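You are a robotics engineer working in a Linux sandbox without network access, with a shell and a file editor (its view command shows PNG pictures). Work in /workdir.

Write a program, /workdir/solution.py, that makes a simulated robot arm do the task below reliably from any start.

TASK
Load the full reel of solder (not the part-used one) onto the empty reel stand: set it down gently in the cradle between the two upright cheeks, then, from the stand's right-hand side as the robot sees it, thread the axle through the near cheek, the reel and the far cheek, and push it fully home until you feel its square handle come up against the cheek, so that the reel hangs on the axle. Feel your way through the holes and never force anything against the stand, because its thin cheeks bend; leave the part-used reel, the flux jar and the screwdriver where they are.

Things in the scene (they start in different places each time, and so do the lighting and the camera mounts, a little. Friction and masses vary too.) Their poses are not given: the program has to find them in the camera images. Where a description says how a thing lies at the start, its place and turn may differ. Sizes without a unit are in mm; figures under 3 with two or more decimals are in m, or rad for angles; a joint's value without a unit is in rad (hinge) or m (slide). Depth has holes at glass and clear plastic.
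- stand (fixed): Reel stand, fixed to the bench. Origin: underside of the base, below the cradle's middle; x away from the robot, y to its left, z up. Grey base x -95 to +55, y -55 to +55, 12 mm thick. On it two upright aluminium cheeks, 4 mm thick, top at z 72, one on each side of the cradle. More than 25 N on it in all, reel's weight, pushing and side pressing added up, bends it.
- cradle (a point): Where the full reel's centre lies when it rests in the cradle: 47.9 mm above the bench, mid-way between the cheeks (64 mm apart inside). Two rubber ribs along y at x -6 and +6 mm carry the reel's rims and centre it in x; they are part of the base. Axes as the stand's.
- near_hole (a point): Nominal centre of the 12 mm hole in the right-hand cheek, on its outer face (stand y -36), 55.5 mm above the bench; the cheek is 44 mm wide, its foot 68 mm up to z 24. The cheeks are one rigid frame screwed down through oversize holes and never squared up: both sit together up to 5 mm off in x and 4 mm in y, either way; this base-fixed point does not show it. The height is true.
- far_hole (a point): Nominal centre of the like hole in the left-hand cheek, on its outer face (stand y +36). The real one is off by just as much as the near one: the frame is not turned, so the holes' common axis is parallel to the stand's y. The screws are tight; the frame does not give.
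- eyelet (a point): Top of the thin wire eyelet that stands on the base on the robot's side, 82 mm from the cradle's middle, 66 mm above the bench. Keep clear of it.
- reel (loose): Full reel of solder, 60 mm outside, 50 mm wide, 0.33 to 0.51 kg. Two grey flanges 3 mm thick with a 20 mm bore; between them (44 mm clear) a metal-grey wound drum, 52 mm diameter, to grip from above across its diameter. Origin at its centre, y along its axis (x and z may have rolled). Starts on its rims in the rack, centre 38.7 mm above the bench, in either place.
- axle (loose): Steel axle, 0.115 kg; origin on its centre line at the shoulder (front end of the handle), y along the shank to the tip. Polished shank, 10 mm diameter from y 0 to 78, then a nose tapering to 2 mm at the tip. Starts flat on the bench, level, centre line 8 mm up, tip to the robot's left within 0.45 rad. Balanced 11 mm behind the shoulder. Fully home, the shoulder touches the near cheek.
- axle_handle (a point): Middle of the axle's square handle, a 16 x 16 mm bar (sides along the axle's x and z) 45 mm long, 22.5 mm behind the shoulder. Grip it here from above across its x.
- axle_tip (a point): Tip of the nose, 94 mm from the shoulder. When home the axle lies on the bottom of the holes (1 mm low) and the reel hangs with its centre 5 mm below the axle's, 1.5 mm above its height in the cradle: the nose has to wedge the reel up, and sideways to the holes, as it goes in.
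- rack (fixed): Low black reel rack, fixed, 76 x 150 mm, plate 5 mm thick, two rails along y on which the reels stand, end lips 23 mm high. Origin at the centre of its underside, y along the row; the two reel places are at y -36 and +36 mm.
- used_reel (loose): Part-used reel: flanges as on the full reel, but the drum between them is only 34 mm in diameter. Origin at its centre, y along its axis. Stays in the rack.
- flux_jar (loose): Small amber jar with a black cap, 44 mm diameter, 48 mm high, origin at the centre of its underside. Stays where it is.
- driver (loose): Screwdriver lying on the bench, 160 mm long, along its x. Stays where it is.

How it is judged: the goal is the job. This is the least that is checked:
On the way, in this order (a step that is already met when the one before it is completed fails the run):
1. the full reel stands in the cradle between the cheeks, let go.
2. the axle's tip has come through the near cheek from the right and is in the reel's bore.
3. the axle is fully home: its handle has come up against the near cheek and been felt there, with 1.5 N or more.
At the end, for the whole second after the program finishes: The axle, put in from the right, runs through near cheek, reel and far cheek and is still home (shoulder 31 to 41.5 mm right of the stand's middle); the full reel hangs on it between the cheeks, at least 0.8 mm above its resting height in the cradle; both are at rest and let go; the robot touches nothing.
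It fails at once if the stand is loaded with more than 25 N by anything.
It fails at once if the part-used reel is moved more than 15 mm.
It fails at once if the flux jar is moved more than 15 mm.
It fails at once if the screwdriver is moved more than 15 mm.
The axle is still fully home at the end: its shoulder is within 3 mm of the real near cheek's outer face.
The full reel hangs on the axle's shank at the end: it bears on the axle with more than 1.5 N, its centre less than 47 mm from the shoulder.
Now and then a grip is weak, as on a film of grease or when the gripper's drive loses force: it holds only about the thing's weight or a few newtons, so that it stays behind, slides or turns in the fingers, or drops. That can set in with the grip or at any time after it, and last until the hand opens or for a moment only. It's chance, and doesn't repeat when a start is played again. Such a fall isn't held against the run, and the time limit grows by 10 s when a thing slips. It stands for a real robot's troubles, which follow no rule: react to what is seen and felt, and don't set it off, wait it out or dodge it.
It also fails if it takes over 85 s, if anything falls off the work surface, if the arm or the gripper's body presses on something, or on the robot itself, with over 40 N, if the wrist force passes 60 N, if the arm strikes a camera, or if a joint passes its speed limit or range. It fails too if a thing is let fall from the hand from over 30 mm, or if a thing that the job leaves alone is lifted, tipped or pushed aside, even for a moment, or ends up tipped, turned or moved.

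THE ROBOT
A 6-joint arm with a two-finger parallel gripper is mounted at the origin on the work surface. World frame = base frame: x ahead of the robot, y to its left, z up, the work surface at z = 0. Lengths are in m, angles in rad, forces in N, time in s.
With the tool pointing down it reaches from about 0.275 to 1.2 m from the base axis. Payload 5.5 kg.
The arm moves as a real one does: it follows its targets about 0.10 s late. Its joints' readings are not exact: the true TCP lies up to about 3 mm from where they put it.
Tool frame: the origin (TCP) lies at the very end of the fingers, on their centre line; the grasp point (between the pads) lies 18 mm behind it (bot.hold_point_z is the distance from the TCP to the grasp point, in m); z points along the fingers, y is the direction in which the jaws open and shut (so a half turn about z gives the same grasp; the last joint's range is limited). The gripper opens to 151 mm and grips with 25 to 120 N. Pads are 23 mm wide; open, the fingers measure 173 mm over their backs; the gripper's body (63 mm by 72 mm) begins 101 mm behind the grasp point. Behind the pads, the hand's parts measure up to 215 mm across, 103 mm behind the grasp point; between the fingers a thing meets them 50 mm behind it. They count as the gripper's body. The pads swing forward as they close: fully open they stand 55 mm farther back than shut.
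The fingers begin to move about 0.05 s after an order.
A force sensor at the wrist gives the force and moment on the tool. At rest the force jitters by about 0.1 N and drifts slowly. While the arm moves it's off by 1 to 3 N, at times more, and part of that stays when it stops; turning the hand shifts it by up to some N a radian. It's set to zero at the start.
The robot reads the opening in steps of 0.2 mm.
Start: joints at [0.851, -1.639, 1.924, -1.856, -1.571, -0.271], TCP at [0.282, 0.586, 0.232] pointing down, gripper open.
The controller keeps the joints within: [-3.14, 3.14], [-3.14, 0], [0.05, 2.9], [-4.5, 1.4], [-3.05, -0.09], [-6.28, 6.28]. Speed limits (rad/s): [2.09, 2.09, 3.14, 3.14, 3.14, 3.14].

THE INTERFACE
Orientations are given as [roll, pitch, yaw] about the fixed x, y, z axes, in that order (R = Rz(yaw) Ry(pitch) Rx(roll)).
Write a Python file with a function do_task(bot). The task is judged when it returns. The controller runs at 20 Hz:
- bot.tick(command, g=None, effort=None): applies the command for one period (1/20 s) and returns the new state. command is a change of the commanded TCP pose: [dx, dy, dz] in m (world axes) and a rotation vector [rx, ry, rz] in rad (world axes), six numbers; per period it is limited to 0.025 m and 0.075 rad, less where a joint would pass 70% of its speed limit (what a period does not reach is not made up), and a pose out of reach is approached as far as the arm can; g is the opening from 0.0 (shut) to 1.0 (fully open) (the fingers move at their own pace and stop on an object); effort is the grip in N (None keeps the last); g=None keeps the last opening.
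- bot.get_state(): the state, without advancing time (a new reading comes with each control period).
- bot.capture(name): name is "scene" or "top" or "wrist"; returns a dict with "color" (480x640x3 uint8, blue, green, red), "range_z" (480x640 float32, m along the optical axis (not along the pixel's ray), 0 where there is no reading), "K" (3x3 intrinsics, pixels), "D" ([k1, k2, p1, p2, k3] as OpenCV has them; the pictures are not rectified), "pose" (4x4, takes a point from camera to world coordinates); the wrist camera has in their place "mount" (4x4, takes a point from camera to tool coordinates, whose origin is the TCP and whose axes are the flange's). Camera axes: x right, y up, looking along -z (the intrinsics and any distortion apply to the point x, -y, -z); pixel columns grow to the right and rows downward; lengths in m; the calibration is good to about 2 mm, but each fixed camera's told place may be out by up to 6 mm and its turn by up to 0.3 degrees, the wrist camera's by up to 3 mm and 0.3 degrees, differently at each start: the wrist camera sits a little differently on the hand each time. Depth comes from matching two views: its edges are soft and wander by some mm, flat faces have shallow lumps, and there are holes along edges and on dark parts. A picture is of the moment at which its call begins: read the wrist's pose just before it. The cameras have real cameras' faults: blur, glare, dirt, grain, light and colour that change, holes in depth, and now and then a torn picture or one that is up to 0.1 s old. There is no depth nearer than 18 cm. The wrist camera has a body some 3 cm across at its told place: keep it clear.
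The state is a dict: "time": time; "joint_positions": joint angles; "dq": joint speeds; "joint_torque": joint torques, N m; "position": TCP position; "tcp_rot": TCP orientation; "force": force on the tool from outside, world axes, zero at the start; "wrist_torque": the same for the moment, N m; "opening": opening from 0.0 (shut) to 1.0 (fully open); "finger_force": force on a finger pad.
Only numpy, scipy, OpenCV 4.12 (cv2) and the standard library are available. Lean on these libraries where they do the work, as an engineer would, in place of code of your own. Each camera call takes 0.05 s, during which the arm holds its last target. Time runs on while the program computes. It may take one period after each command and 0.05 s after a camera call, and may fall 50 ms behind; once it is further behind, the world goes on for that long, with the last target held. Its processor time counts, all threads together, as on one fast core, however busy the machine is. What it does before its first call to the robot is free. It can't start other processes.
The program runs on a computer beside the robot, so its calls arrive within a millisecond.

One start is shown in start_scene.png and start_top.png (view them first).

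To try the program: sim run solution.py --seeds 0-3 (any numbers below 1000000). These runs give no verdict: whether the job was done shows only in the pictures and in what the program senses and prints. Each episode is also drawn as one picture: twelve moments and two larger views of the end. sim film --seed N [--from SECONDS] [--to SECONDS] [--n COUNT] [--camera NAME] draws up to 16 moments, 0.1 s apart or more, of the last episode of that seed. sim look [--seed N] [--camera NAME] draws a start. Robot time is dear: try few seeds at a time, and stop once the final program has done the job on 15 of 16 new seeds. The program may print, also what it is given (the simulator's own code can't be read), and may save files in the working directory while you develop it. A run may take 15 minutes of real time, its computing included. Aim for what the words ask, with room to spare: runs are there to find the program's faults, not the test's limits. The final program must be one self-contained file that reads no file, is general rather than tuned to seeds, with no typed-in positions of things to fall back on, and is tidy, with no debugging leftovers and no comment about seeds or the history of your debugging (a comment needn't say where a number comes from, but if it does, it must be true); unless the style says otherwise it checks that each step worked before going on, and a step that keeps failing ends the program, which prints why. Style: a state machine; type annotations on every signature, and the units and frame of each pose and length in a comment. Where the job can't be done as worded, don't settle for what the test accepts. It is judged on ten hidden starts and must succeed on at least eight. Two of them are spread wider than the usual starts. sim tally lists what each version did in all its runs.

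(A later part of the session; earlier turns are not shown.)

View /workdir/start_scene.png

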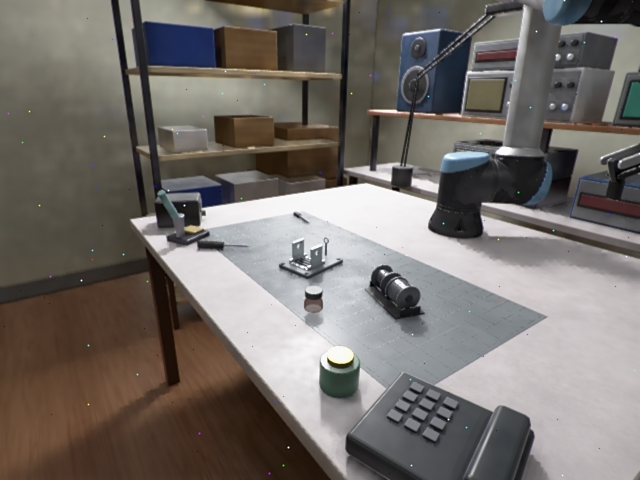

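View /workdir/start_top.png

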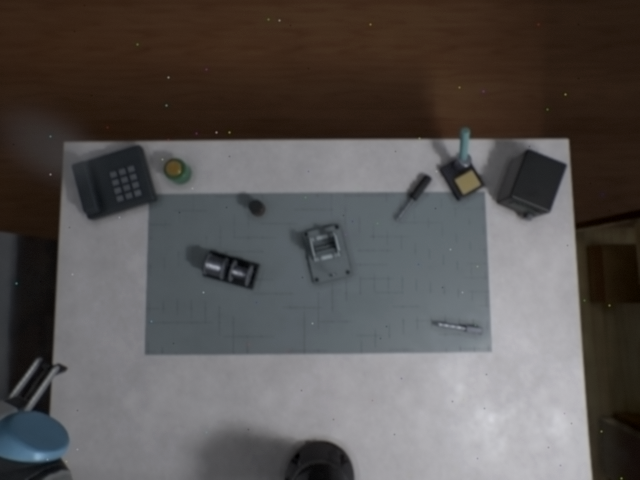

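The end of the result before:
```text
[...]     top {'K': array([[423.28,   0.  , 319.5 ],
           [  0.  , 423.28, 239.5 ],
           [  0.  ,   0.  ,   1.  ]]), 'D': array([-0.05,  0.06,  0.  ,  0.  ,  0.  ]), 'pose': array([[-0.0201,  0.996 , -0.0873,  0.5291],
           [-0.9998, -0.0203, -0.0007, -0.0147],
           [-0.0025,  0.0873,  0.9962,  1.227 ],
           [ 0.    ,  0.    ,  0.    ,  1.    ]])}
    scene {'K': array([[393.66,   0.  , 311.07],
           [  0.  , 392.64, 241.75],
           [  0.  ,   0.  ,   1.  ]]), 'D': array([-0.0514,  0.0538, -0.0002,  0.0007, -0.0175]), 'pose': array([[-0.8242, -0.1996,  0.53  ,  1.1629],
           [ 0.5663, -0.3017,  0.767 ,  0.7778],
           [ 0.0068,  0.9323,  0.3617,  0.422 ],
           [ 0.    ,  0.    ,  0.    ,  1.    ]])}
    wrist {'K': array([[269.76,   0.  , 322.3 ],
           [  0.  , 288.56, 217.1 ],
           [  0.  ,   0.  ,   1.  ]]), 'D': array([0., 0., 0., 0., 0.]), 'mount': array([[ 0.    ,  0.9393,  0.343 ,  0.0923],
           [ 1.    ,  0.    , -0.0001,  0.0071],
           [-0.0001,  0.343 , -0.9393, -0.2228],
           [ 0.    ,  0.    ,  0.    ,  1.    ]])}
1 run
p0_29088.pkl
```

```bash
cd /workdir; cat > u.py <<'E'
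import numpy as np, cv2, pickle
from scipy.spatial.transform import Rotation as Rot
np.set_printoptions(precision=4,suppress=True,linewidth=160)
def cloud(c,T):
    v,u=np.mgrid[:480,:640]
    n=cv2.undistortPoints(np.stack([u,v],-1).reshape(-1,1,2).astype(np.float32),c['K'],c['D']).reshape(480,640,2)
    z=c['range_z']
    P=np.stack([n[...,0]*z,-n[...,1]*z,-z],-1)@T[:3,:3].T+T[:3,3]
    P[z<=0]=np.nan
    return P
def tool(s):
    T=np.eye(4);T[:3,:3]=Rot.from_euler('xyz',s['tcp_rot']).as_matrix();T[:3,3]=s['position'];return T
def cm(h,lo,hi):
    im=cv2.applyColorMap(np.clip((np.nan_to_num(h)-lo)/(hi-lo)*255,0,255).astype(np.uint8),cv2.COLORMAP_TURBO);im[np.isnan(h)]=0;return im
E
python3 -c "
from u import *
o=pickle.load(open('data/p0_29088.pkl','rb'))
r=[]
for n in ['top','scene']:
  P=[cloud(c,c['pose']) for c in o[n]]
  r.append(np.hstack([o[n][0]['color'],cm(P[0][...,2],-.02,.07),cm(np.nanmedian(P,0)[...,2],-.02,.07)]))
cv2.imwrite('m.png',np.vstack(r))
" 2>/dev/null
```

View /workdir/m.png

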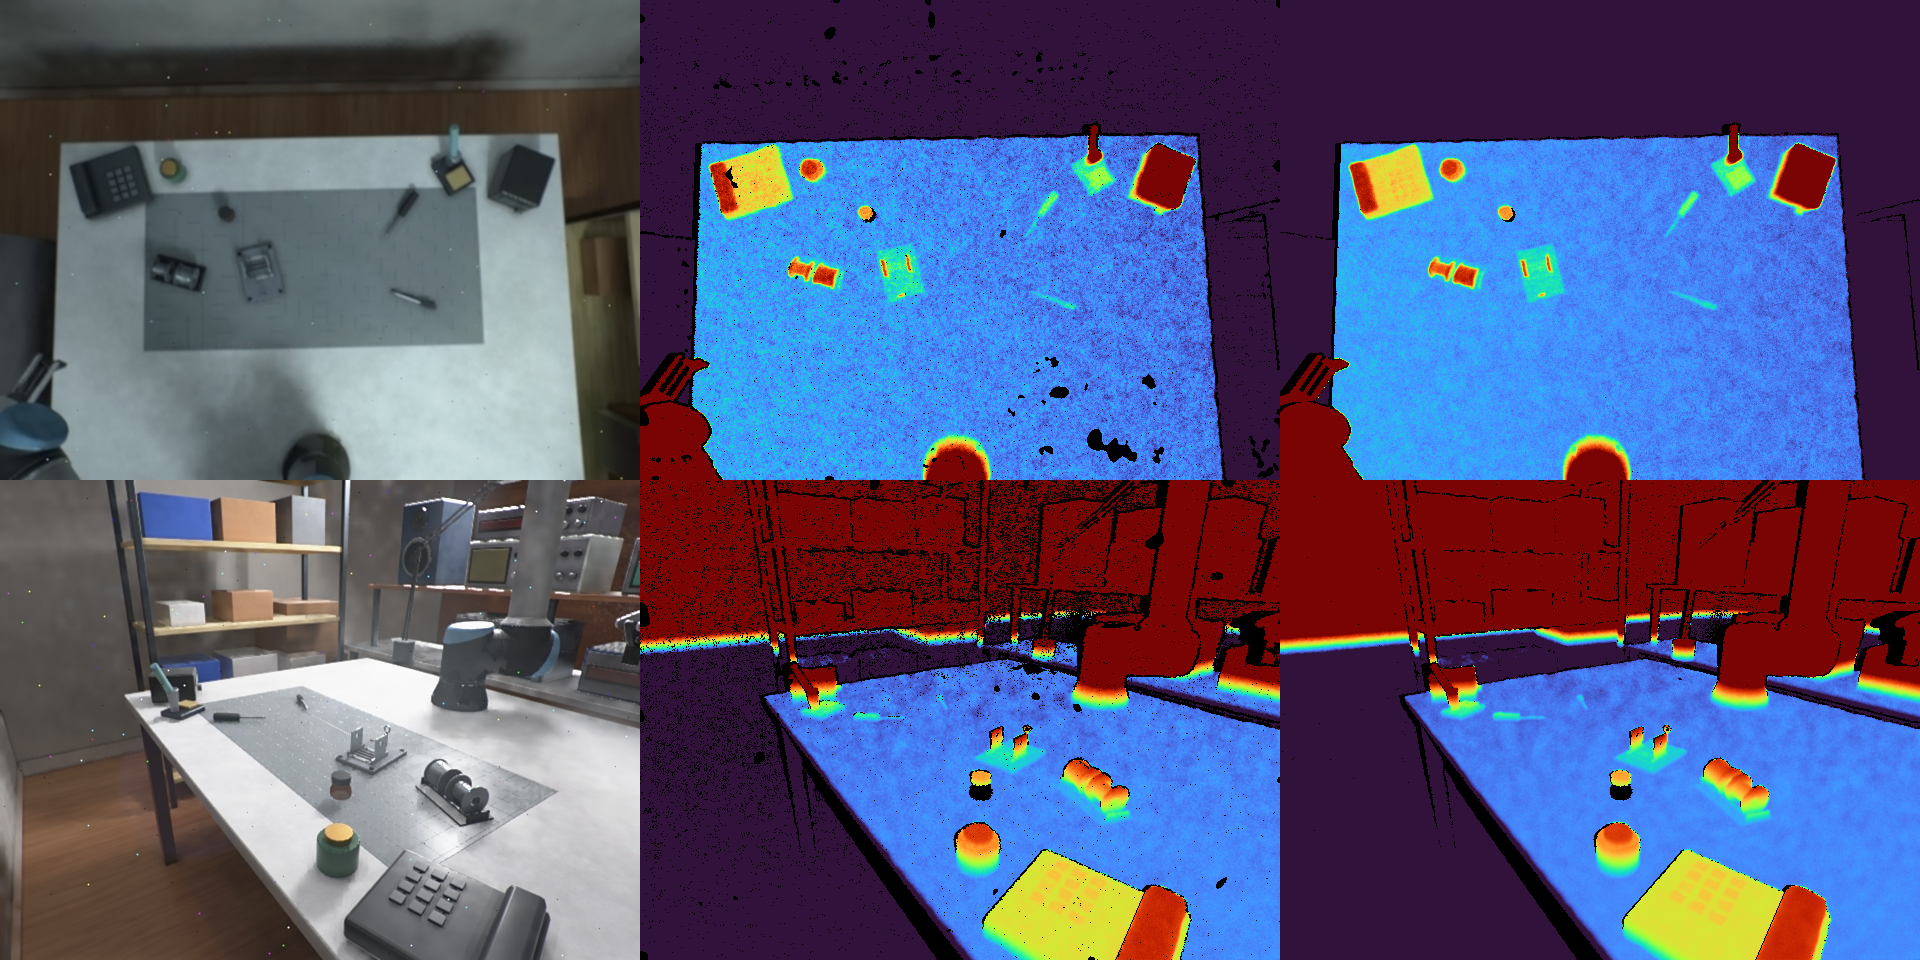

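```bash
cd /workdir; cat > probe1.py <<'E'
import numpy as np, cv2, pickle, time
from scipy.spatial.transform import Rotation as Rot
from scipy import ndimage
np.set_printoptions(precision=4,suppress=True,linewidth=160)
def cloud(c,T):
    v,u=np.mgrid[:480,:640]
    n=cv2.undistortPoints(np.stack([u,v],-1).reshape(-1,1,2).astype(np.float32),c['K'],c['D']).reshape(480,640,2)
    z=c['range_z']
    P=np.stack([n[...,0]*z,-n[...,1]*z,-z],-1)@T[:3,:3].T+T[:3,3]
    return P[z>0]
X0,Y0,C=0.25,-0.62,0.004
def hmap(P):
    P=P[(P[:,0]>X0)&(P[:,0]<0.92)&(abs(P[:,1])<-Y0)&(P[:,2]>-.03)&(P[:,2]<.15)]
    k=abs(P[:,2])<.02
    A=np.c_[P[:,:2],np.ones(len(P))]
    for t in(.006,.004):
        w=np.linalg.lstsq(A[k][::7],P[k,2][::7],rcond=None)[0];h=P[:,2]-A@w;k=abs(h)<t
    i=((P[:,0]-X0)/C).astype(int);j=((P[:,1]-Y0)/C).astype(int)
    sh=(170,311)
    n=np.bincount(i*sh[1]+j,minlength=sh[0]*sh[1]).reshape(sh);s=np.bincount(i*sh[1]+j,h,minlength=sh[0]*sh[1]).reshape(sh)
    H=s/np.maximum(n,1)
    return H[tuple(ndimage.distance_transform_edt(n==0,return_distances=False,return_indices=True))].astype(np.float32)
def stand(x,y): return np.maximum(.012*((x>-.095)&(x<.055)&(abs(y)<.055)),.05*((abs(x)<.022)&(abs(abs(y)-.034)<.003)))
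def rack(x,y): return np.maximum(.005*((abs(x)<.038)&(abs(y)<.075)),(abs(abs(y)-.036)<.025)*(abs(x)<.024)*(.0387+np.sqrt(np.maximum(.024**2-x*x,0))))
def axle(x,y): return np.maximum(.016*((abs(x)<.008)&(y>-.045)&(y<0)),.012*((abs(x)<.005)&(y>=0)&(y<.086)))
def match(H,f,yaws,r,cap):
    g=np.arange(-r*2,r*2+1)*C/2;X,Y=np.meshgrid(g,g,indexing='ij');best=(9,)
    Hs=cv2.GaussianBlur(np.minimum(H,cap),(0,0),1)
    for a in yaws:
        T=cv2.GaussianBlur(np.minimum(f(X*np.cos(a)+Y*np.sin(a),-X*np.sin(a)+Y*np.cos(a)),cap).astype(np.float32),(0,0),2.4)[::2,::2].copy()
        R=cv2.matchTemplate(Hs,T,cv2.TM_SQDIFF,mask=cv2.dilate((T>.002).astype(np.float32),np.ones((7,7))))/(T*T).sum()
        m,_,l,_=cv2.minMaxLoc(R)
        if m<best[0]:best=(m,X0+(l[1]+r+.5)*C,Y0+(l[0]+r+.5)*C,a)
    return np.array(best)
def do_task(bot):
    tops=[bot.capture('top') for _ in range(3)]
    H=hmap(np.vstack([cloud(c,c['pose']) for c in tops]))
    ya=np.arange(-.7,.71,.05)
    S=match(H,stand,ya,30,.025);K=match(H,rack,ya,25,.1);A=match(H,axle,ya,28,.1)
    print(S,K,A,bot.get_state()['time'])
    s=bot.get_state();cur=np.r_[s['position'],s['tcp_rot'][2]];log=[];views=[]
    def tick(d,g=None,e=None):
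        cur[:]+=d;s=bot.tick([*d[:3],0,0,d[3]],g,e);log.append((cur.copy(),s));return s
    def go(t,v=.3,g=None):
        d=np.array(t)-cur;n=int(max(np.linalg.norm(d[:3])/v,abs(d[3])/1.3,.2)*1.6*20)+1
        for w in np.diff(.5-.5*np.cos(np.linspace(0,np.pi,n+1))):tick(d*w,g)
        wait(8)
    def wait(n,g=None,e=None):
        for _ in range(n):tick(np.zeros(4),g,e)
    def snap(name):
        views.append((name,bot.get_state(),[bot.capture('wrist') for _ in range(3)]));s=bot.get_state()
        print(name,cur,s['position']-cur[:3],s['tcp_rot'],s['force'],s['time'])
    def at(O,x,y,z,dy=0):
        a=O[3];return [O[1]+x*np.cos(a)-y*np.sin(a),O[2]+x*np.sin(a)+y*np.cos(a),z,a+np.pi/2+dy]
    go(at(K,0,-.07,.10));snap('rack')
    go(at(S,0,-.09,.10));snap('stand')
    go(at(S,0,-.03,.10));snap('stand2')
    go(at(S,0,.09,.10,-np.pi));snap('standR')
    go(at(S,0,.0,.10,-np.pi));snap('standR2')
    go(at(A,0,-.05,.10));go(at(A,0,-.05,.04));snap('axle')
    wait(30,.3);snap('axle.3')
    wait(20,0);snap('axle0')
    pickle.dump(dict(tops=tops,S=S,K=K,A=A,log=log,views=views),open('data/p1_%d.pkl'%(int(tops[0]['pose'][0][3]*1e6)%100000),'wb'))
E
sim run probe1.py --seeds 1-2; ls data
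```

```text
seed 1: ran (20.13 s, 0.53 s of it while the program computed)
  peaks (forces smoothed over 0.04 s; joint_speed as a share of its limit): {'wrist_N': 2.72, 'joint_speed': 0.57}
  printed:
    [0.0821 0.564  0.166  0.25  ] [ 0.1771  0.548   0.402  -0.3   ] [ 0.0624  0.452  -0.298  -0.4   ] 0.5583
    rack [0.5273 0.3351 0.1    1.2708] [ 0. -0. -0.] [3.1416 0.     1.2708] [-0.0045  0.466  -0.1814] 3.1083
    stand [0.5863 0.0788 0.1    1.8208] [ 0.  0. -0.] [3.1416 0.     1.8208] [0.3227 0.6166 0.1918] 5.1083
    stand2 [0.5714 0.1369 0.1    1.8208] [-0.  0. -0.] [-3.1416 -0.      1.8208] [ 0.1362  0.438  -0.0188] 6.0083
    standR [ 0.5417  0.2532  0.1    -1.3208] [0. 0. 0.] [-3.1416 -0.     -1.3208] [-1.0989  0.6755 -0.1555] 10.4583
    standR2 [ 0.564   0.166   0.1    -1.3208] [-0.  0. -0.] [ 3.1416  0.     -1.3208] [-0.838   0.8182 -0.1438] 11.5083
    axle [ 0.4325 -0.3441  0.04    1.1708] [ 0.  0. -0.] [ 3.1416 -0.      1.1708] [ 0.0012  0.2919 -0.0536] 15.9083
    axle.3 [ 0.4325 -0.3441  0.04    1.1708] [ 0.  0. -0.] [3.1416 0.     1.1708] [-0.1936 -0.0914 -0.0732] 17.5583
    axle0 [ 0.4325 -0.3441  0.04    1.1708] [-0. -0. -0.] [-3.1416  0.      1.1708] [-0.1331 -0.0967 -0.0451] 18.7083
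seed 2: ran (22.36 s, 0.36 s of it while the program computed)
  peaks (forces smoothed over 0.04 s; joint_speed as a share of its limit): {'wrist_N': 2.72, 'joint_speed': 0.45}
  printed:
    [ 0.0671  0.56   -0.03   -0.2   ] [0.0946 0.516  0.246  0.1   ] [ 0.0643  0.48   -0.246   0.45  ] 0.5083
    rack [0.523  0.1763 0.1    1.6708] [ 0. -0.  0.] [3.1416 0.     1.6707] [0.1303 0.154  0.2861] 3.7083
    stand [ 0.5421 -0.1182  0.1     1.3708] [-0.  0.  0.] [-3.1416 -0.      1.3708] [-0.2568  0.0213  0.2023] 5.8583
    stand2 [ 0.554  -0.0594  0.1     1.3708] [-0.  0.  0.] [-3.1416 -0.      1.3708] [ 0.0109 -0.3976 -0.2288] 6.7583
    standR [ 0.5779  0.0582  0.1    -1.7708] [0. 0. 0.] [-3.1416  0.     -1.7708] [-0.1991 -0.2811  0.0748] 11.2083
    standR2 [ 0.56   -0.03    0.1    -1.7708] [-0.  0.  0.] [ 3.1416  0.     -1.7708] [-0.2599  0.0047  0.2669] 12.2583
    axle [ 0.5017 -0.291   0.04    2.0208] [0. 0. 0.] [ 3.1416 -0.      2.0208] [0.144  0.1165 0.3366] 18.2583
    axle.3 [ 0.5017 -0.291   0.04    2.0208] [0. 0. 0.] [ 3.1416 -0.      2.0207] [0.0668 0.0092 0.0893] 19.9083
    axle0 [ 0.5017 -0.291   0.04    2.0208] [ 0. -0.  0.] [-3.1416 -0.      2.0208] [0.043  0.2303 0.2084] 21.0583
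seed 1 drawn, picture: /workdir/pics/film_3_1.png
seed 2 drawn, picture: /workdir/pics/film_3_2.png
2 run
p0_29088.pkl
p1_29088.pkl
p1_40518.pkl
```

```bash
cd /workdir; python3 -c "
from u import *
o=pickle.load(open('data/p1_29088.pkl','rb'))
r=[]
for n,s,cs in o['views']:
  c=cs[0];P=cloud(c,tool(s)@c['mount'])
  r.append(np.vstack([c['color'],cm(P[...,2],-.01,.08)]))
cv2.imwrite('m.png',np.hstack(r[:3]));cv2.imwrite('m2.png',np.hstack([r[3],r[5],r[7]]))
" 2>/dev/null
```

View /workdir/m.png

View /workdir/m2.png

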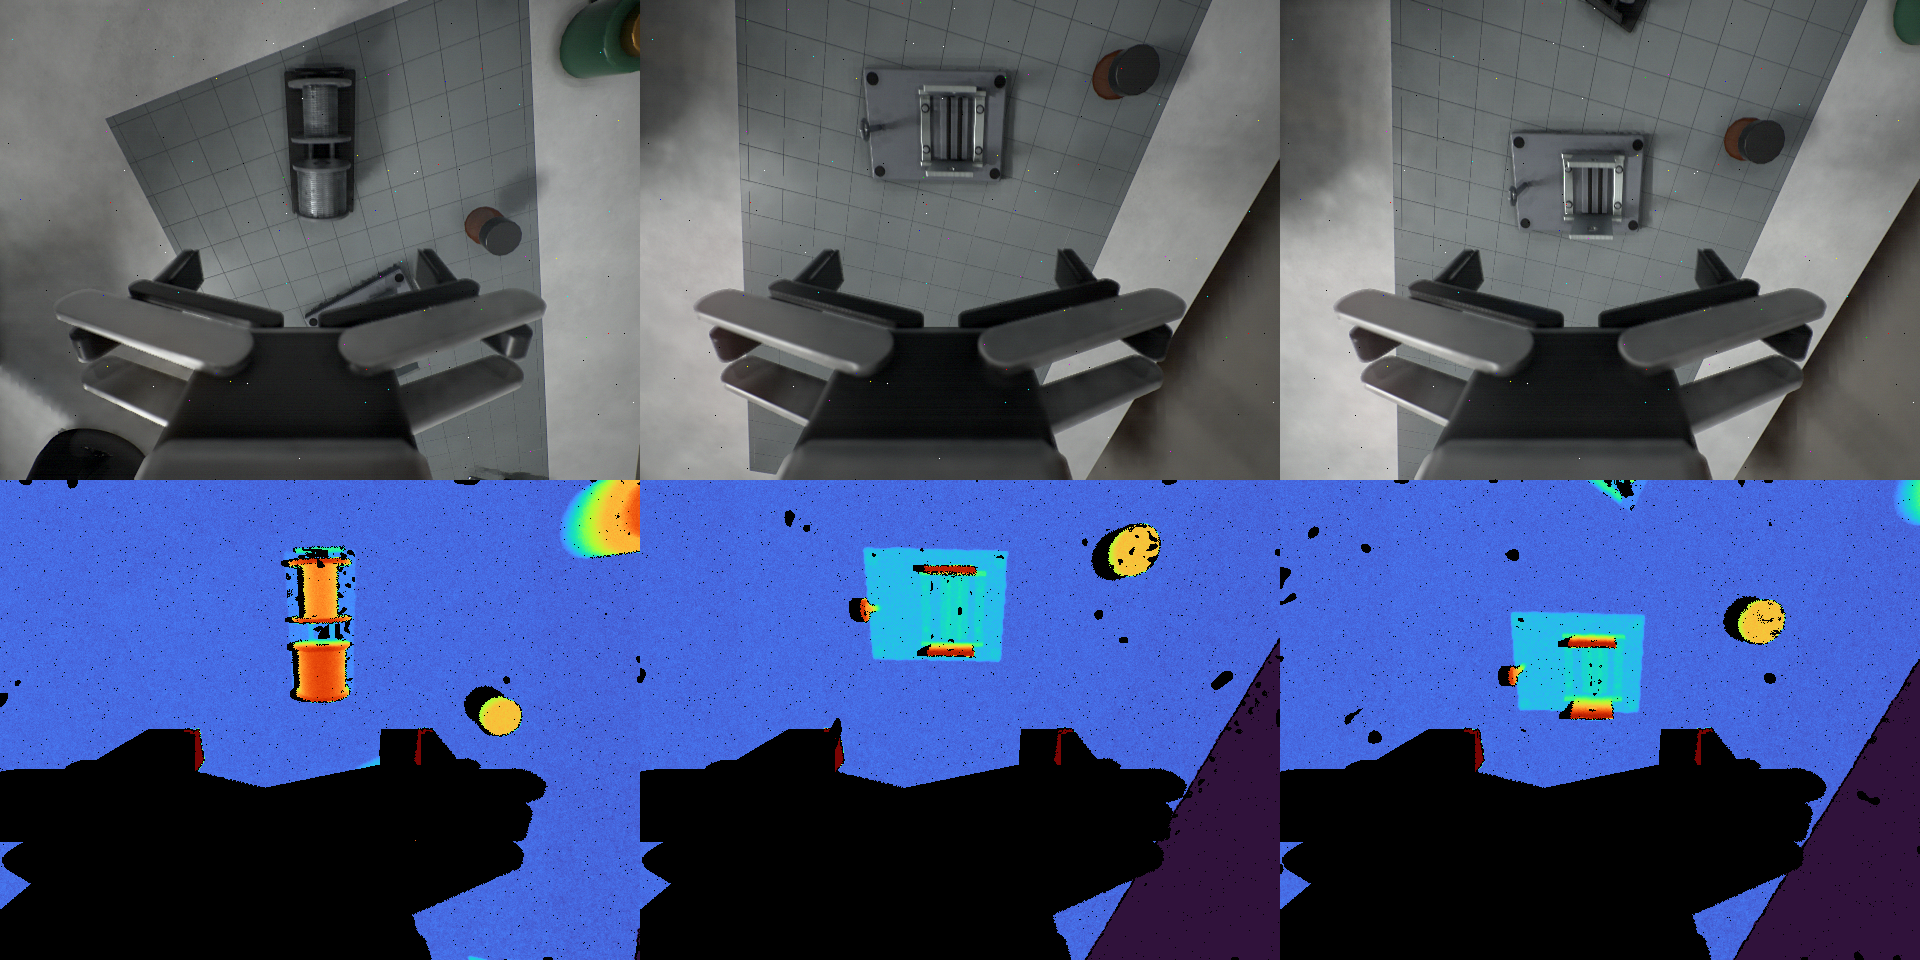

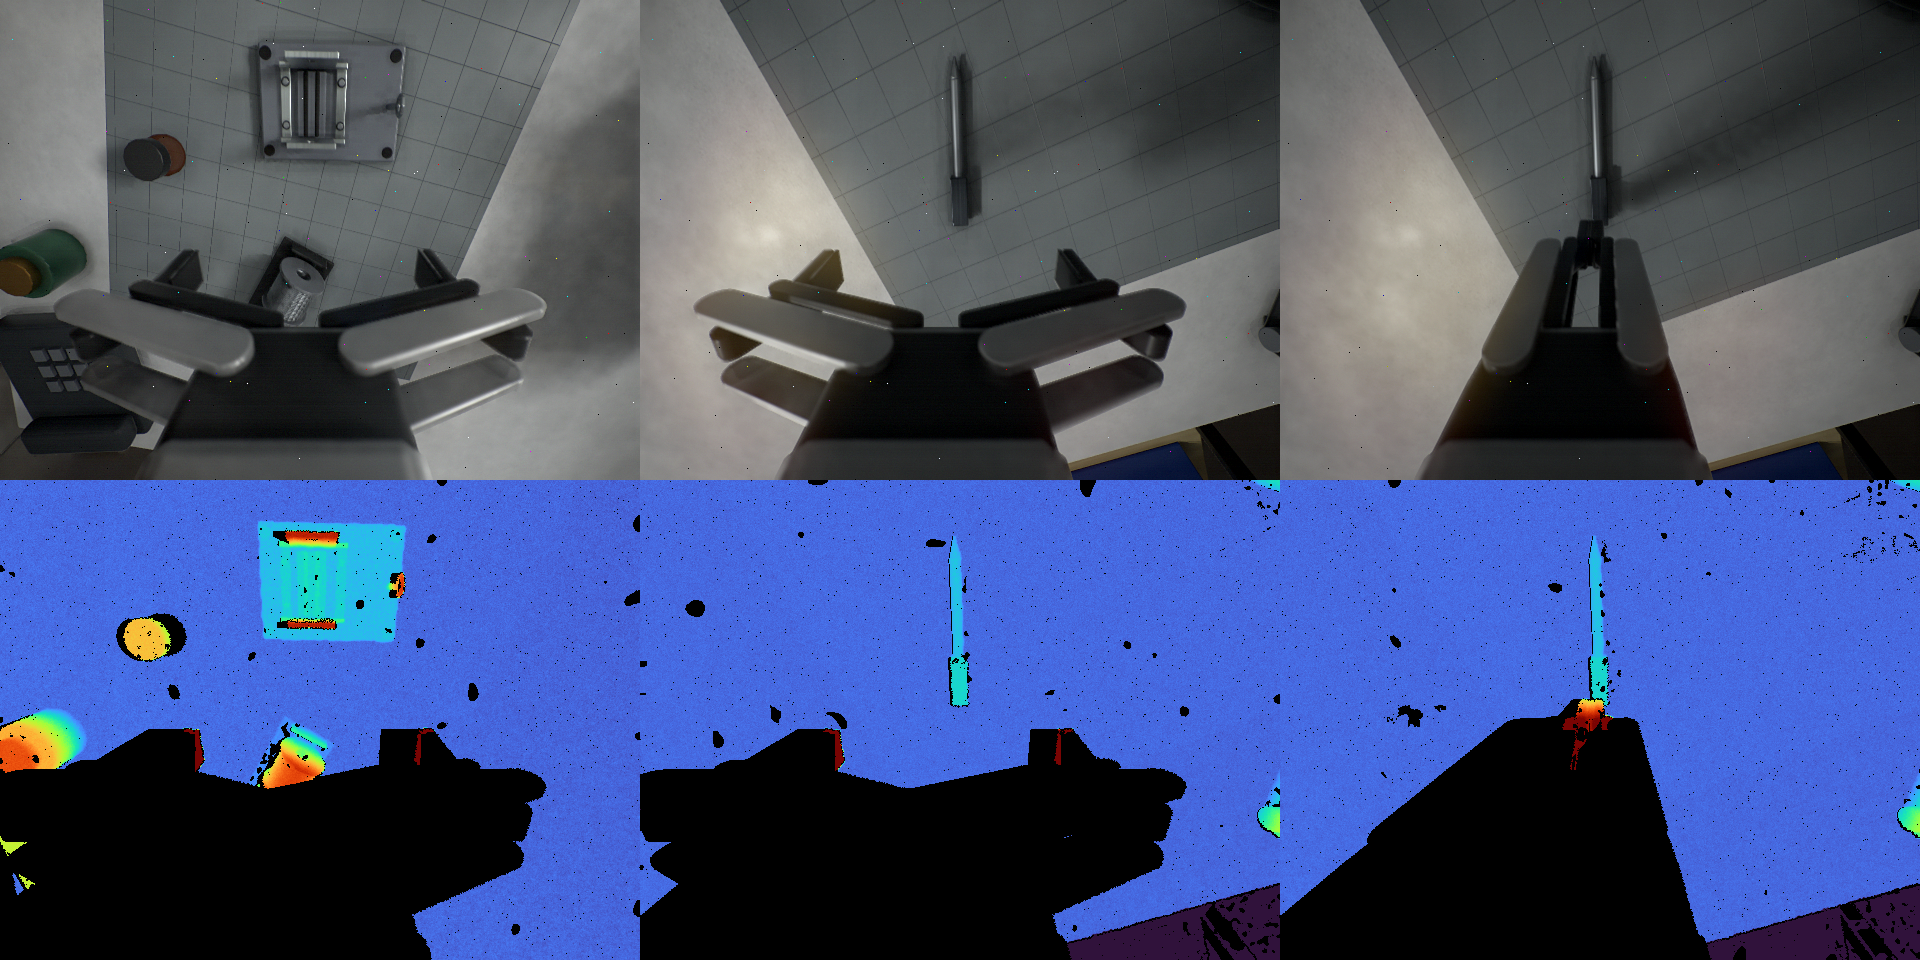

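```bash
cd /workdir; python3 -c "
from u import *
R=[]
for f in ['29088','40518']:
  o=pickle.load(open(f'data/p1_{f}.pkl','rb'))
  r=[]
  print(o['views'][0][2][0]['mount'])
  for n,s,cs in o['views']:
    c=cs[0];P=cloud(c,tool(s)@c['mount'])
    Q=P[:230,120:520].reshape(-1,3);Q=Q[abs(Q[:,2])<.008]
    A=np.c_[Q[:,:2]-s['position'][:2],np.ones(len(Q))];w=np.linalg.lstsq(A,Q[:,2],rcond=None)[0];print(n,w*1e3,np.std(Q[:,2]-A@w)*1e3)
    col=np.median([c['color'] for c in cs],0).astype(np.uint8)
    if n in('rack','stand','stand2'):
      v={'rack':60,'stand':45,'stand2':100}[n]
      r.append(cv2.resize(col[v:v+160,218:378],None,fx=4,fy=4,interpolation=cv2.INTER_CUBIC))
  R.append(np.hstack(r))
cv2.imwrite('m.png',np.vstack(R))
for c,s in o['log'][:110:2]+o['log'][-52::2]: print('%.2f'%s['time'],(s['position']-c[:3])*1e3,s['force'],s['wrist_torque'],s['opening'],s['finger_force'])
" 2>/dev/null
```

View /workdir/m.png

```text
[[ 0.      0.9393  0.343   0.0923]
 [ 1.      0.     -0.0001  0.0071]
 [-0.0001  0.343  -0.9393 -0.2228]
 [ 0.      0.      0.      1.    ]]
rack [-1.033  -1.6543  1.6082] 1.1411241967522407
stand [-0.7801 -0.8656  1.3185] 0.9102878946809705
stand2 [-0.7358 -0.5793  1.3049] 0.9547412586906069
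standR [1.5846 1.3891 1.3365] 0.9123529064238913
standR2 [1.4064 1.7608 1.3519] 0.8912155013273497
axle [-0.5018 -0.1178  1.2121] 0.7873450062195586
axle.3 [-0.5649 -0.1432  1.2296] 0.7874149866890398
axle0 [-0.646  -0.2413  1.2432] 0.788109833561864
[[ 0.      0.9393  0.343   0.0923]
 [ 1.      0.     -0.0001  0.0071]
 [-0.0001  0.343  -0.9393 -0.2228]
 [ 0.      0.      0.      1.    ]]
rack [ 3.2423  0.3416 -0.1264] 1.2059421650441209
stand [ 3.0529  0.224  -0.2806] 0.9646659345336368
stand2 [ 2.883  -0.3355 -0.22  ] 0.9482619377787557
standR [-2.3284  0.0696 -0.2153] 0.9380333102228913
standR2 [-2.0664  0.0477 -0.262 ] 0.9552119499779526
axle [ 3.1306  1.9386 -0.0236] 0.8640811930501526
axle.3 [ 3.0465  1.8661 -0.0283] 0.8727454530443122
axle0 [ 3.0802  1.9233 -0.0076] 0.8713748273176415
0.56 [-0.1736  0.3388  0.1356] [0.053  0.0108 0.0422] [0.0192 0.0058 0.0025] 1.0005039787798409 0.0
0.66 [-1.3945  2.4247  0.8156] [-0.1483  0.9091  0.1595] [ 0.0815  0.0474 -0.0031] 1.0005039787798409 0.0
0.76 [-2.9192  5.0616  1.6606] [-0.2036  0.2514  0.0259] [0.0951 0.0431 0.0067] 1.0005039787798409 0.0
0.86 [-4.4792  7.6856  2.5006] [0.257  0.4295 0.2419] [0.0897 0.0535 0.0024] 1.0005039787798409 0.0
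0.96 [-5.9328 10.2163  3.3318] [-0.5031  0.6026  1.2428] [0.0843 0.0501 0.0006] 1.0005039787798409 0.0
1.06 [-7.323  12.582   4.0786] [-0.6966  0.0026  0.6152] [ 0.0842  0.0433 -0.0071] 1.0005039787798409 0.0
1.16 [-8.5743 14.7915  4.8116] [-0.8601 -0.0231  0.5464] [0.0766 0.0527 0.0074] 1.0005039787798409 0.0
1.26 [-9.7165 16.7862  5.4522] [-0.8046 -0.532  -0.2734] [0.0689 0.0398 0.0035] 1.0005039787798409 0.0
1.36 [-10.7181  18.5379   6.0204] [-0.8662 -0.1289 -1.4276] [ 0.0536  0.0441 -0.0059] 1.0005039787798409 0.0
1.46 [-11.5606  20.0447   6.5271] [ 0.4698  0.8618 -1.4807] [0.0521 0.0388 0.0018] 1.0005039787798409 0.0
1.56 [-12.2603  21.2752   6.8991] [-0.251   1.3842 -0.5598] [ 0.0445  0.023  -0.0069] 1.0005039787798409 0.0
1.66 [-12.7881  22.1862   7.1836] [-0.8144 -0.1623 -0.4046] [ 0.0361  0.0243 -0.009 ] 1.0005039787798409 0.0
1.76 [-13.14    22.8053   7.3729] [ 0.74   -1.2506 -0.3933] [0.0253 0.0262 0.0074] 1.0005039787798409 0.0
1.86 [-13.2737  23.116    7.4952] [ 0.0762 -0.2574 -0.5206] [0.0155 0.0122 0.0102] 1.0005039787798409 0.0
1.96 [-13.2619  23.0923   7.4551] [-0.9342 -0.0314  0.3959] [-0.0037 -0.001   0.0022] 1.0005039787798409 0.0
2.06 [-13.0688  22.7387   7.3345] [ 0.5524 -1.0933 -0.9625] [-0.0131 -0.0057 -0.0034] 1.0005039787798409 0.0
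2.16 [-12.6884  22.066    7.1015] [0.1556 0.2905 0.0576] [-0.0283 -0.0117  0.002 ] 1.0005039787798409 0.0
2.26 [-12.0812  21.1002   6.8382] [-0.0496 -0.1429  0.068 ] [-0.0409 -0.022  -0.001 ] 1.0005039787798409 0.0
2.36 [-11.4079  19.8023   6.3562] [-0.0065  0.3683 -0.206 ] [-0.0555 -0.023   0.0064] 1.0005039787798409 0.0
2.46 [-10.5207  18.2408   5.8673] [-0.5446 -0.8275 -0.6086] [-0.0574 -0.0197 -0.0001] 1.0005039787798409 0.0
2.56 [-9.4918 16.4099  5.2343] [ 0.2403 -0.403   0.6872] [-0.0738 -0.0447  0.0107] 1.0005039787798409 0.0
2.66 [-8.3257 14.3648  4.5936] [-0.6744 -0.0101 -0.821 ] [-0.0769 -0.0514  0.0014] 1.0005039787798409 0.0
2.76 [-7.045  12.0983  3.8727] [ 0.4229  0.8464 -1.4093] [-0.0848 -0.0431  0.0133] 1.0005039787798409 0.0
2.86 [-5.6381  9.6733  3.1504] [-0.15   -0.0588 -0.5691] [-0.0827 -0.0657  0.0009] 1.0005039787798409 0.0
2.96 [-4.1695  7.1072  2.2774] [ 0.0604 -0.7129 -0.052 ] [-0.0956 -0.0634  0.0098] 1.0005039787798409 0.0
3.06 [-2.6283  4.4361  1.4128] [-0.1424 -0.8654  0.1066] [-0.0939 -0.0628  0.0013] 1.0005039787798409 0.0
3.16 [-1.0573  1.7277  0.5395] [ 0.5827 -0.6278  0.1778] [-0.1021 -0.0634  0.0026] 1.0005039787798409 0.0
3.26 [-0.1669  0.2332  0.0609] [ 0.2004 -0.3536 -0.1885] [-0.0471 -0.0226 -0.0049] 1.0005039787798409 0.0
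3.36 [-0.0151  0.0002 -0.0015] [ 0.2114 -0.097   0.3373] [-0.008  -0.009   0.0021] 1.0005039787798409 0.0
3.46 [-0.0004 -0.0088  0.0044] [ 0.2704 -0.0991  0.1321] [0.0027 0.0005 0.    ] 1.0005039787798409 0.0
3.56 [-0.0038 -0.0034  0.0006] [ 0.155  -0.2165  0.0453] [-0.0037  0.0054  0.0064] 1.0005039787798409 0.0
3.81 [-0.1556  2.4176  0.0163] [0.0026 1.0383 0.3499] [0.1167 0.0101 0.0026] 1.0005039787798409 0.0
3.91 [-0.4755  7.2416  0.0091] [-0.0577  1.6453  0.6606] [ 0.1741  0.0149 -0.0061] 1.0005039787798409 0.0
4.01 [-0.7785 12.2194  0.0205] [ 0.8905  1.8008 -0.4584] [0.1712 0.0137 0.0016] 1.0005039787798409 0.0
4.11 [-1.0335 16.7689  0.0227] [-0.3517  0.8677  0.1938] [0.1529 0.013  0.0025] 1.0005039787798409 0.0
4.21 [-1.242  20.6731  0.0283] [-0.3898  1.5576  0.2239] [0.1202 0.014  0.0082] 1.0005039787798409 0.0
4.31 [-1.3858 23.7893  0.0311] [0.3641 0.6803 0.0687] [ 0.1052  0.0064 -0.0089] 1.0005039787798409 0.0
4.41 [-1.4631 25.9796  0.0298] [-1.401   0.3735 -0.3455] [0.0606 0.0074 0.0074] 1.0005039787798409 0.0
4.51 [-1.5147 27.187   0.0332] [-1.6889  0.9041  1.372 ] [ 0.0289 -0.0093  0.0021] 1.0005039787798409 0.0
4.61 [-1.4986 27.3527  0.0313] [ 0.3888 -1.3052  1.0954] [ 0.0048  0.0036 -0.001 ] 1.0005039787798409 0.0
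4.71 [-1.4325 26.463   0.0383] [ 0.2052 -1.276   1.2607] [-0.0396 -0.001   0.0101] 1.0005039787798409 0.0
4.81 [-1.3171 24.5362  0.0478] [ 1.0485  0.7609 -0.626 ] [-0.0795  0.0004  0.0013] 1.0005039787798409 0.0
4.91 [-1.1859 21.6742  0.033 ] [-0.1383 -1.273  -0.7202] [-0.1077 -0.0072  0.0024] 1.0005039787798409 0.0
5.01 [-0.9769 17.9731  0.0354] [ 0.0524 -1.5299 -1.3262] [-0.1393 -0.0046  0.0127] 1.0005039787798409 0.0
5.11 [-0.7478 13.5658  0.0429] [ 0.3957 -1.9783 -1.1174] [-0.1616 -0.0068  0.0017] 1.0005039787798409 0.0
5.21 [-0.4811  8.664   0.0258] [-0.0184 -1.5394 -0.8566] [-0.1785 -0.0239  0.0028] 1.0005039787798409 0.0
5.31 [-0.1645  3.3959  0.0123] [-0.0673 -0.5779 -0.8632] [-0.1887 -0.0093 -0.003 ] 1.0005039787798409 0.0
5.41 [0.0003 0.4486 0.0194] [-0.3278  0.0898  0.194 ] [-0.0772 -0.0164  0.0021] 1.0005039787798409 0.0
5.51 [-0.0011  0.0225 -0.0069] [-0.3866  0.0487  0.2266] [-0.0163 -0.005   0.0065] 1.0005039787798409 0.0
5.61 [ 0.0032 -0.0154  0.0102] [-0.1284  0.0332  0.0905] [-0.0091 -0.0092  0.0002] 1.0005039787798409 0.0
5.71 [0.0033 0.006  0.006 ] [-0.0792  0.089   0.2857] [-0.0068 -0.0066  0.0029] 1.0005039787798409 0.0
5.96 [-1.86   -9.4288  0.0149] [-1.0872 -2.3143 -0.1769] [-0.4484  0.0817  0.0057] 1.0005039787798409 0.0
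6.06 [ -4.198  -21.6336   0.0275] [-1.1094 -2.6105  1.1766] [-0.361   0.075   0.0011] 1.0005039787798409 0.0
6.16 [ -3.6833 -19.2161   0.0243] [0.4613 1.4421 0.1105] [ 0.2073 -0.043  -0.0095] 1.0005039787798409 0.0
6.26 [-1.0417 -5.2196  0.0035] [0.6259 1.4598 0.1614] [ 0.4822 -0.089  -0.0038] 1.0005039787798409 0.0
18.06 [-0.0218  0.034  -0.0328] [-0.1283  0.1578  0.0994] [-0.0051 -0.0025 -0.0034] 1.0005039787798409 0.0
18.31 [ 0.001   0.007  -0.0036] [0.0992 0.1867 0.3099] [-0.0009 -0.0026  0.0056] 1.0005039787798409 0.0
18.41 [0.0066 0.0054 0.0152] [0.224  0.215  0.3552] [ 0.0015 -0.0107  0.0018] 0.9335411140583554 0.0
18.51 [0.0035 0.0044 0.0044] [ 0.03    0.1437 -0.0485] [-0.0016 -0.0085 -0.007 ] 0.841631299734748 0.0
18.61 [ 0.0017 -0.0028  0.0095] [-0.0452  0.0587  0.1713] [ 0.     -0.0003  0.0071] 0.7274005305039788 0.0
18.71 [ 0.0051 -0.0093  0.0198] [0.0977 0.229  0.113 ] [-0.0066 -0.0094  0.003 ] 0.5934748010610079 0.0
18.81 [-0.0032  0.0048  0.0055] [0.0293 0.0202 0.0421] [-0.01   -0.0097  0.0028] 0.4805570291777188 0.0
18.91 [-0.0075  0.0001 -0.0054] [ 0.0268 -0.0411 -0.0013] [-0.0089 -0.0135 -0.008 ] 0.3742042440318302 0.0
19.01 [ 0.0056 -0.0039  0.0056] [-0.0138  0.1243  0.2098] [-0.0072 -0.0115 -0.0063] 0.3006763925729443 0.0
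19.11 [ 0.0061  0.0254 -0.0015] [0.1538 0.1931 0.2517] [-0.0028 -0.0045 -0.0033] 0.2993633952254642 0.0
19.21 [0.0048 0.0002 0.0122] [-0.0467  0.2957  0.2916] [-0.0078 -0.0132  0.0043] 0.2993633952254642 0.0
19.31 [ 0.0047 -0.0031  0.01  ] [0.0012 0.1769 0.2338] [-0.0052 -0.0019  0.0075] 0.2993633952254642 0.0
19.41 [ 0.0004 -0.0003  0.0181] [-0.0597  0.1135  0.1493] [ 0.002  -0.0036  0.0077] 0.2993633952254642 0.0
19.51 [ 0.0034 -0.0062  0.0101] [-0.0083  0.2476  0.2686] [-0.0002 -0.006   0.    ] 0.2993633952254642 0.0
19.61 [-0.0062  0.0109  0.0021] [-0.0361  0.1979  0.2124] [ 0.0027 -0.0042  0.0087] 0.2993633952254642 0.0
19.71 [-0.0038  0.0009  0.0098] [-0.0293  0.0262  0.2509] [-0.0041 -0.0018 -0.0026] 0.2993633952254642 0.0
19.96 [-0.0024  0.0016  0.0056] [0.0492 0.273  0.2617] [ 0.0025 -0.0007  0.0023] 0.2993633952254642 0.0
20.06 [ 0.0142 -0.0097  0.0237] [-0.0038  0.1747  0.1522] [ 0.0026 -0.0061  0.0032] 0.20482758620689656 0.0
20.16 [0.0013 0.0048 0.0047] [-0.0115  0.1325  0.1041] [-0.0028 -0.014  -0.0046] 0.09847480106100795 0.0
20.26 [ 0.001  -0.011   0.0117] [-0.0788 -0.0192  0.3611] [-0.0024 -0.0118 -0.0004] 0.003938992042440318 0.0
20.36 [ 0.0021 -0.0071  0.0061] [-0.1458  0.1499  0.2994] [ 0.0015 -0.0039 -0.0042] 0.0 0.0
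20.46 [ 0.0136 -0.0004  0.0109] [-0.058   0.2329  0.2422] [-0.0023 -0.0093 -0.0017] -0.0 0.0
20.56 [ 0.0153 -0.0035  0.0116] [0.073  0.1598 0.335 ] [-0.0007 -0.0051  0.    ] 0.0 0.0
20.66 [-0.006   0.0058 -0.0066] [0.0213 0.0915 0.1071] [-0.0148 -0.0019  0.0032] 0.0 0.0
20.76 [0.0062 0.0069 0.002 ] [-0.1084  0.1292  0.2164] [-0.0053 -0.0118 -0.0037] 0.0 0.0
20.86 [0.0003 0.003  0.005 ] [-0.1223  0.0514  0.1292] [-0.0045 -0.0056  0.0025] -0.0 0.0
```

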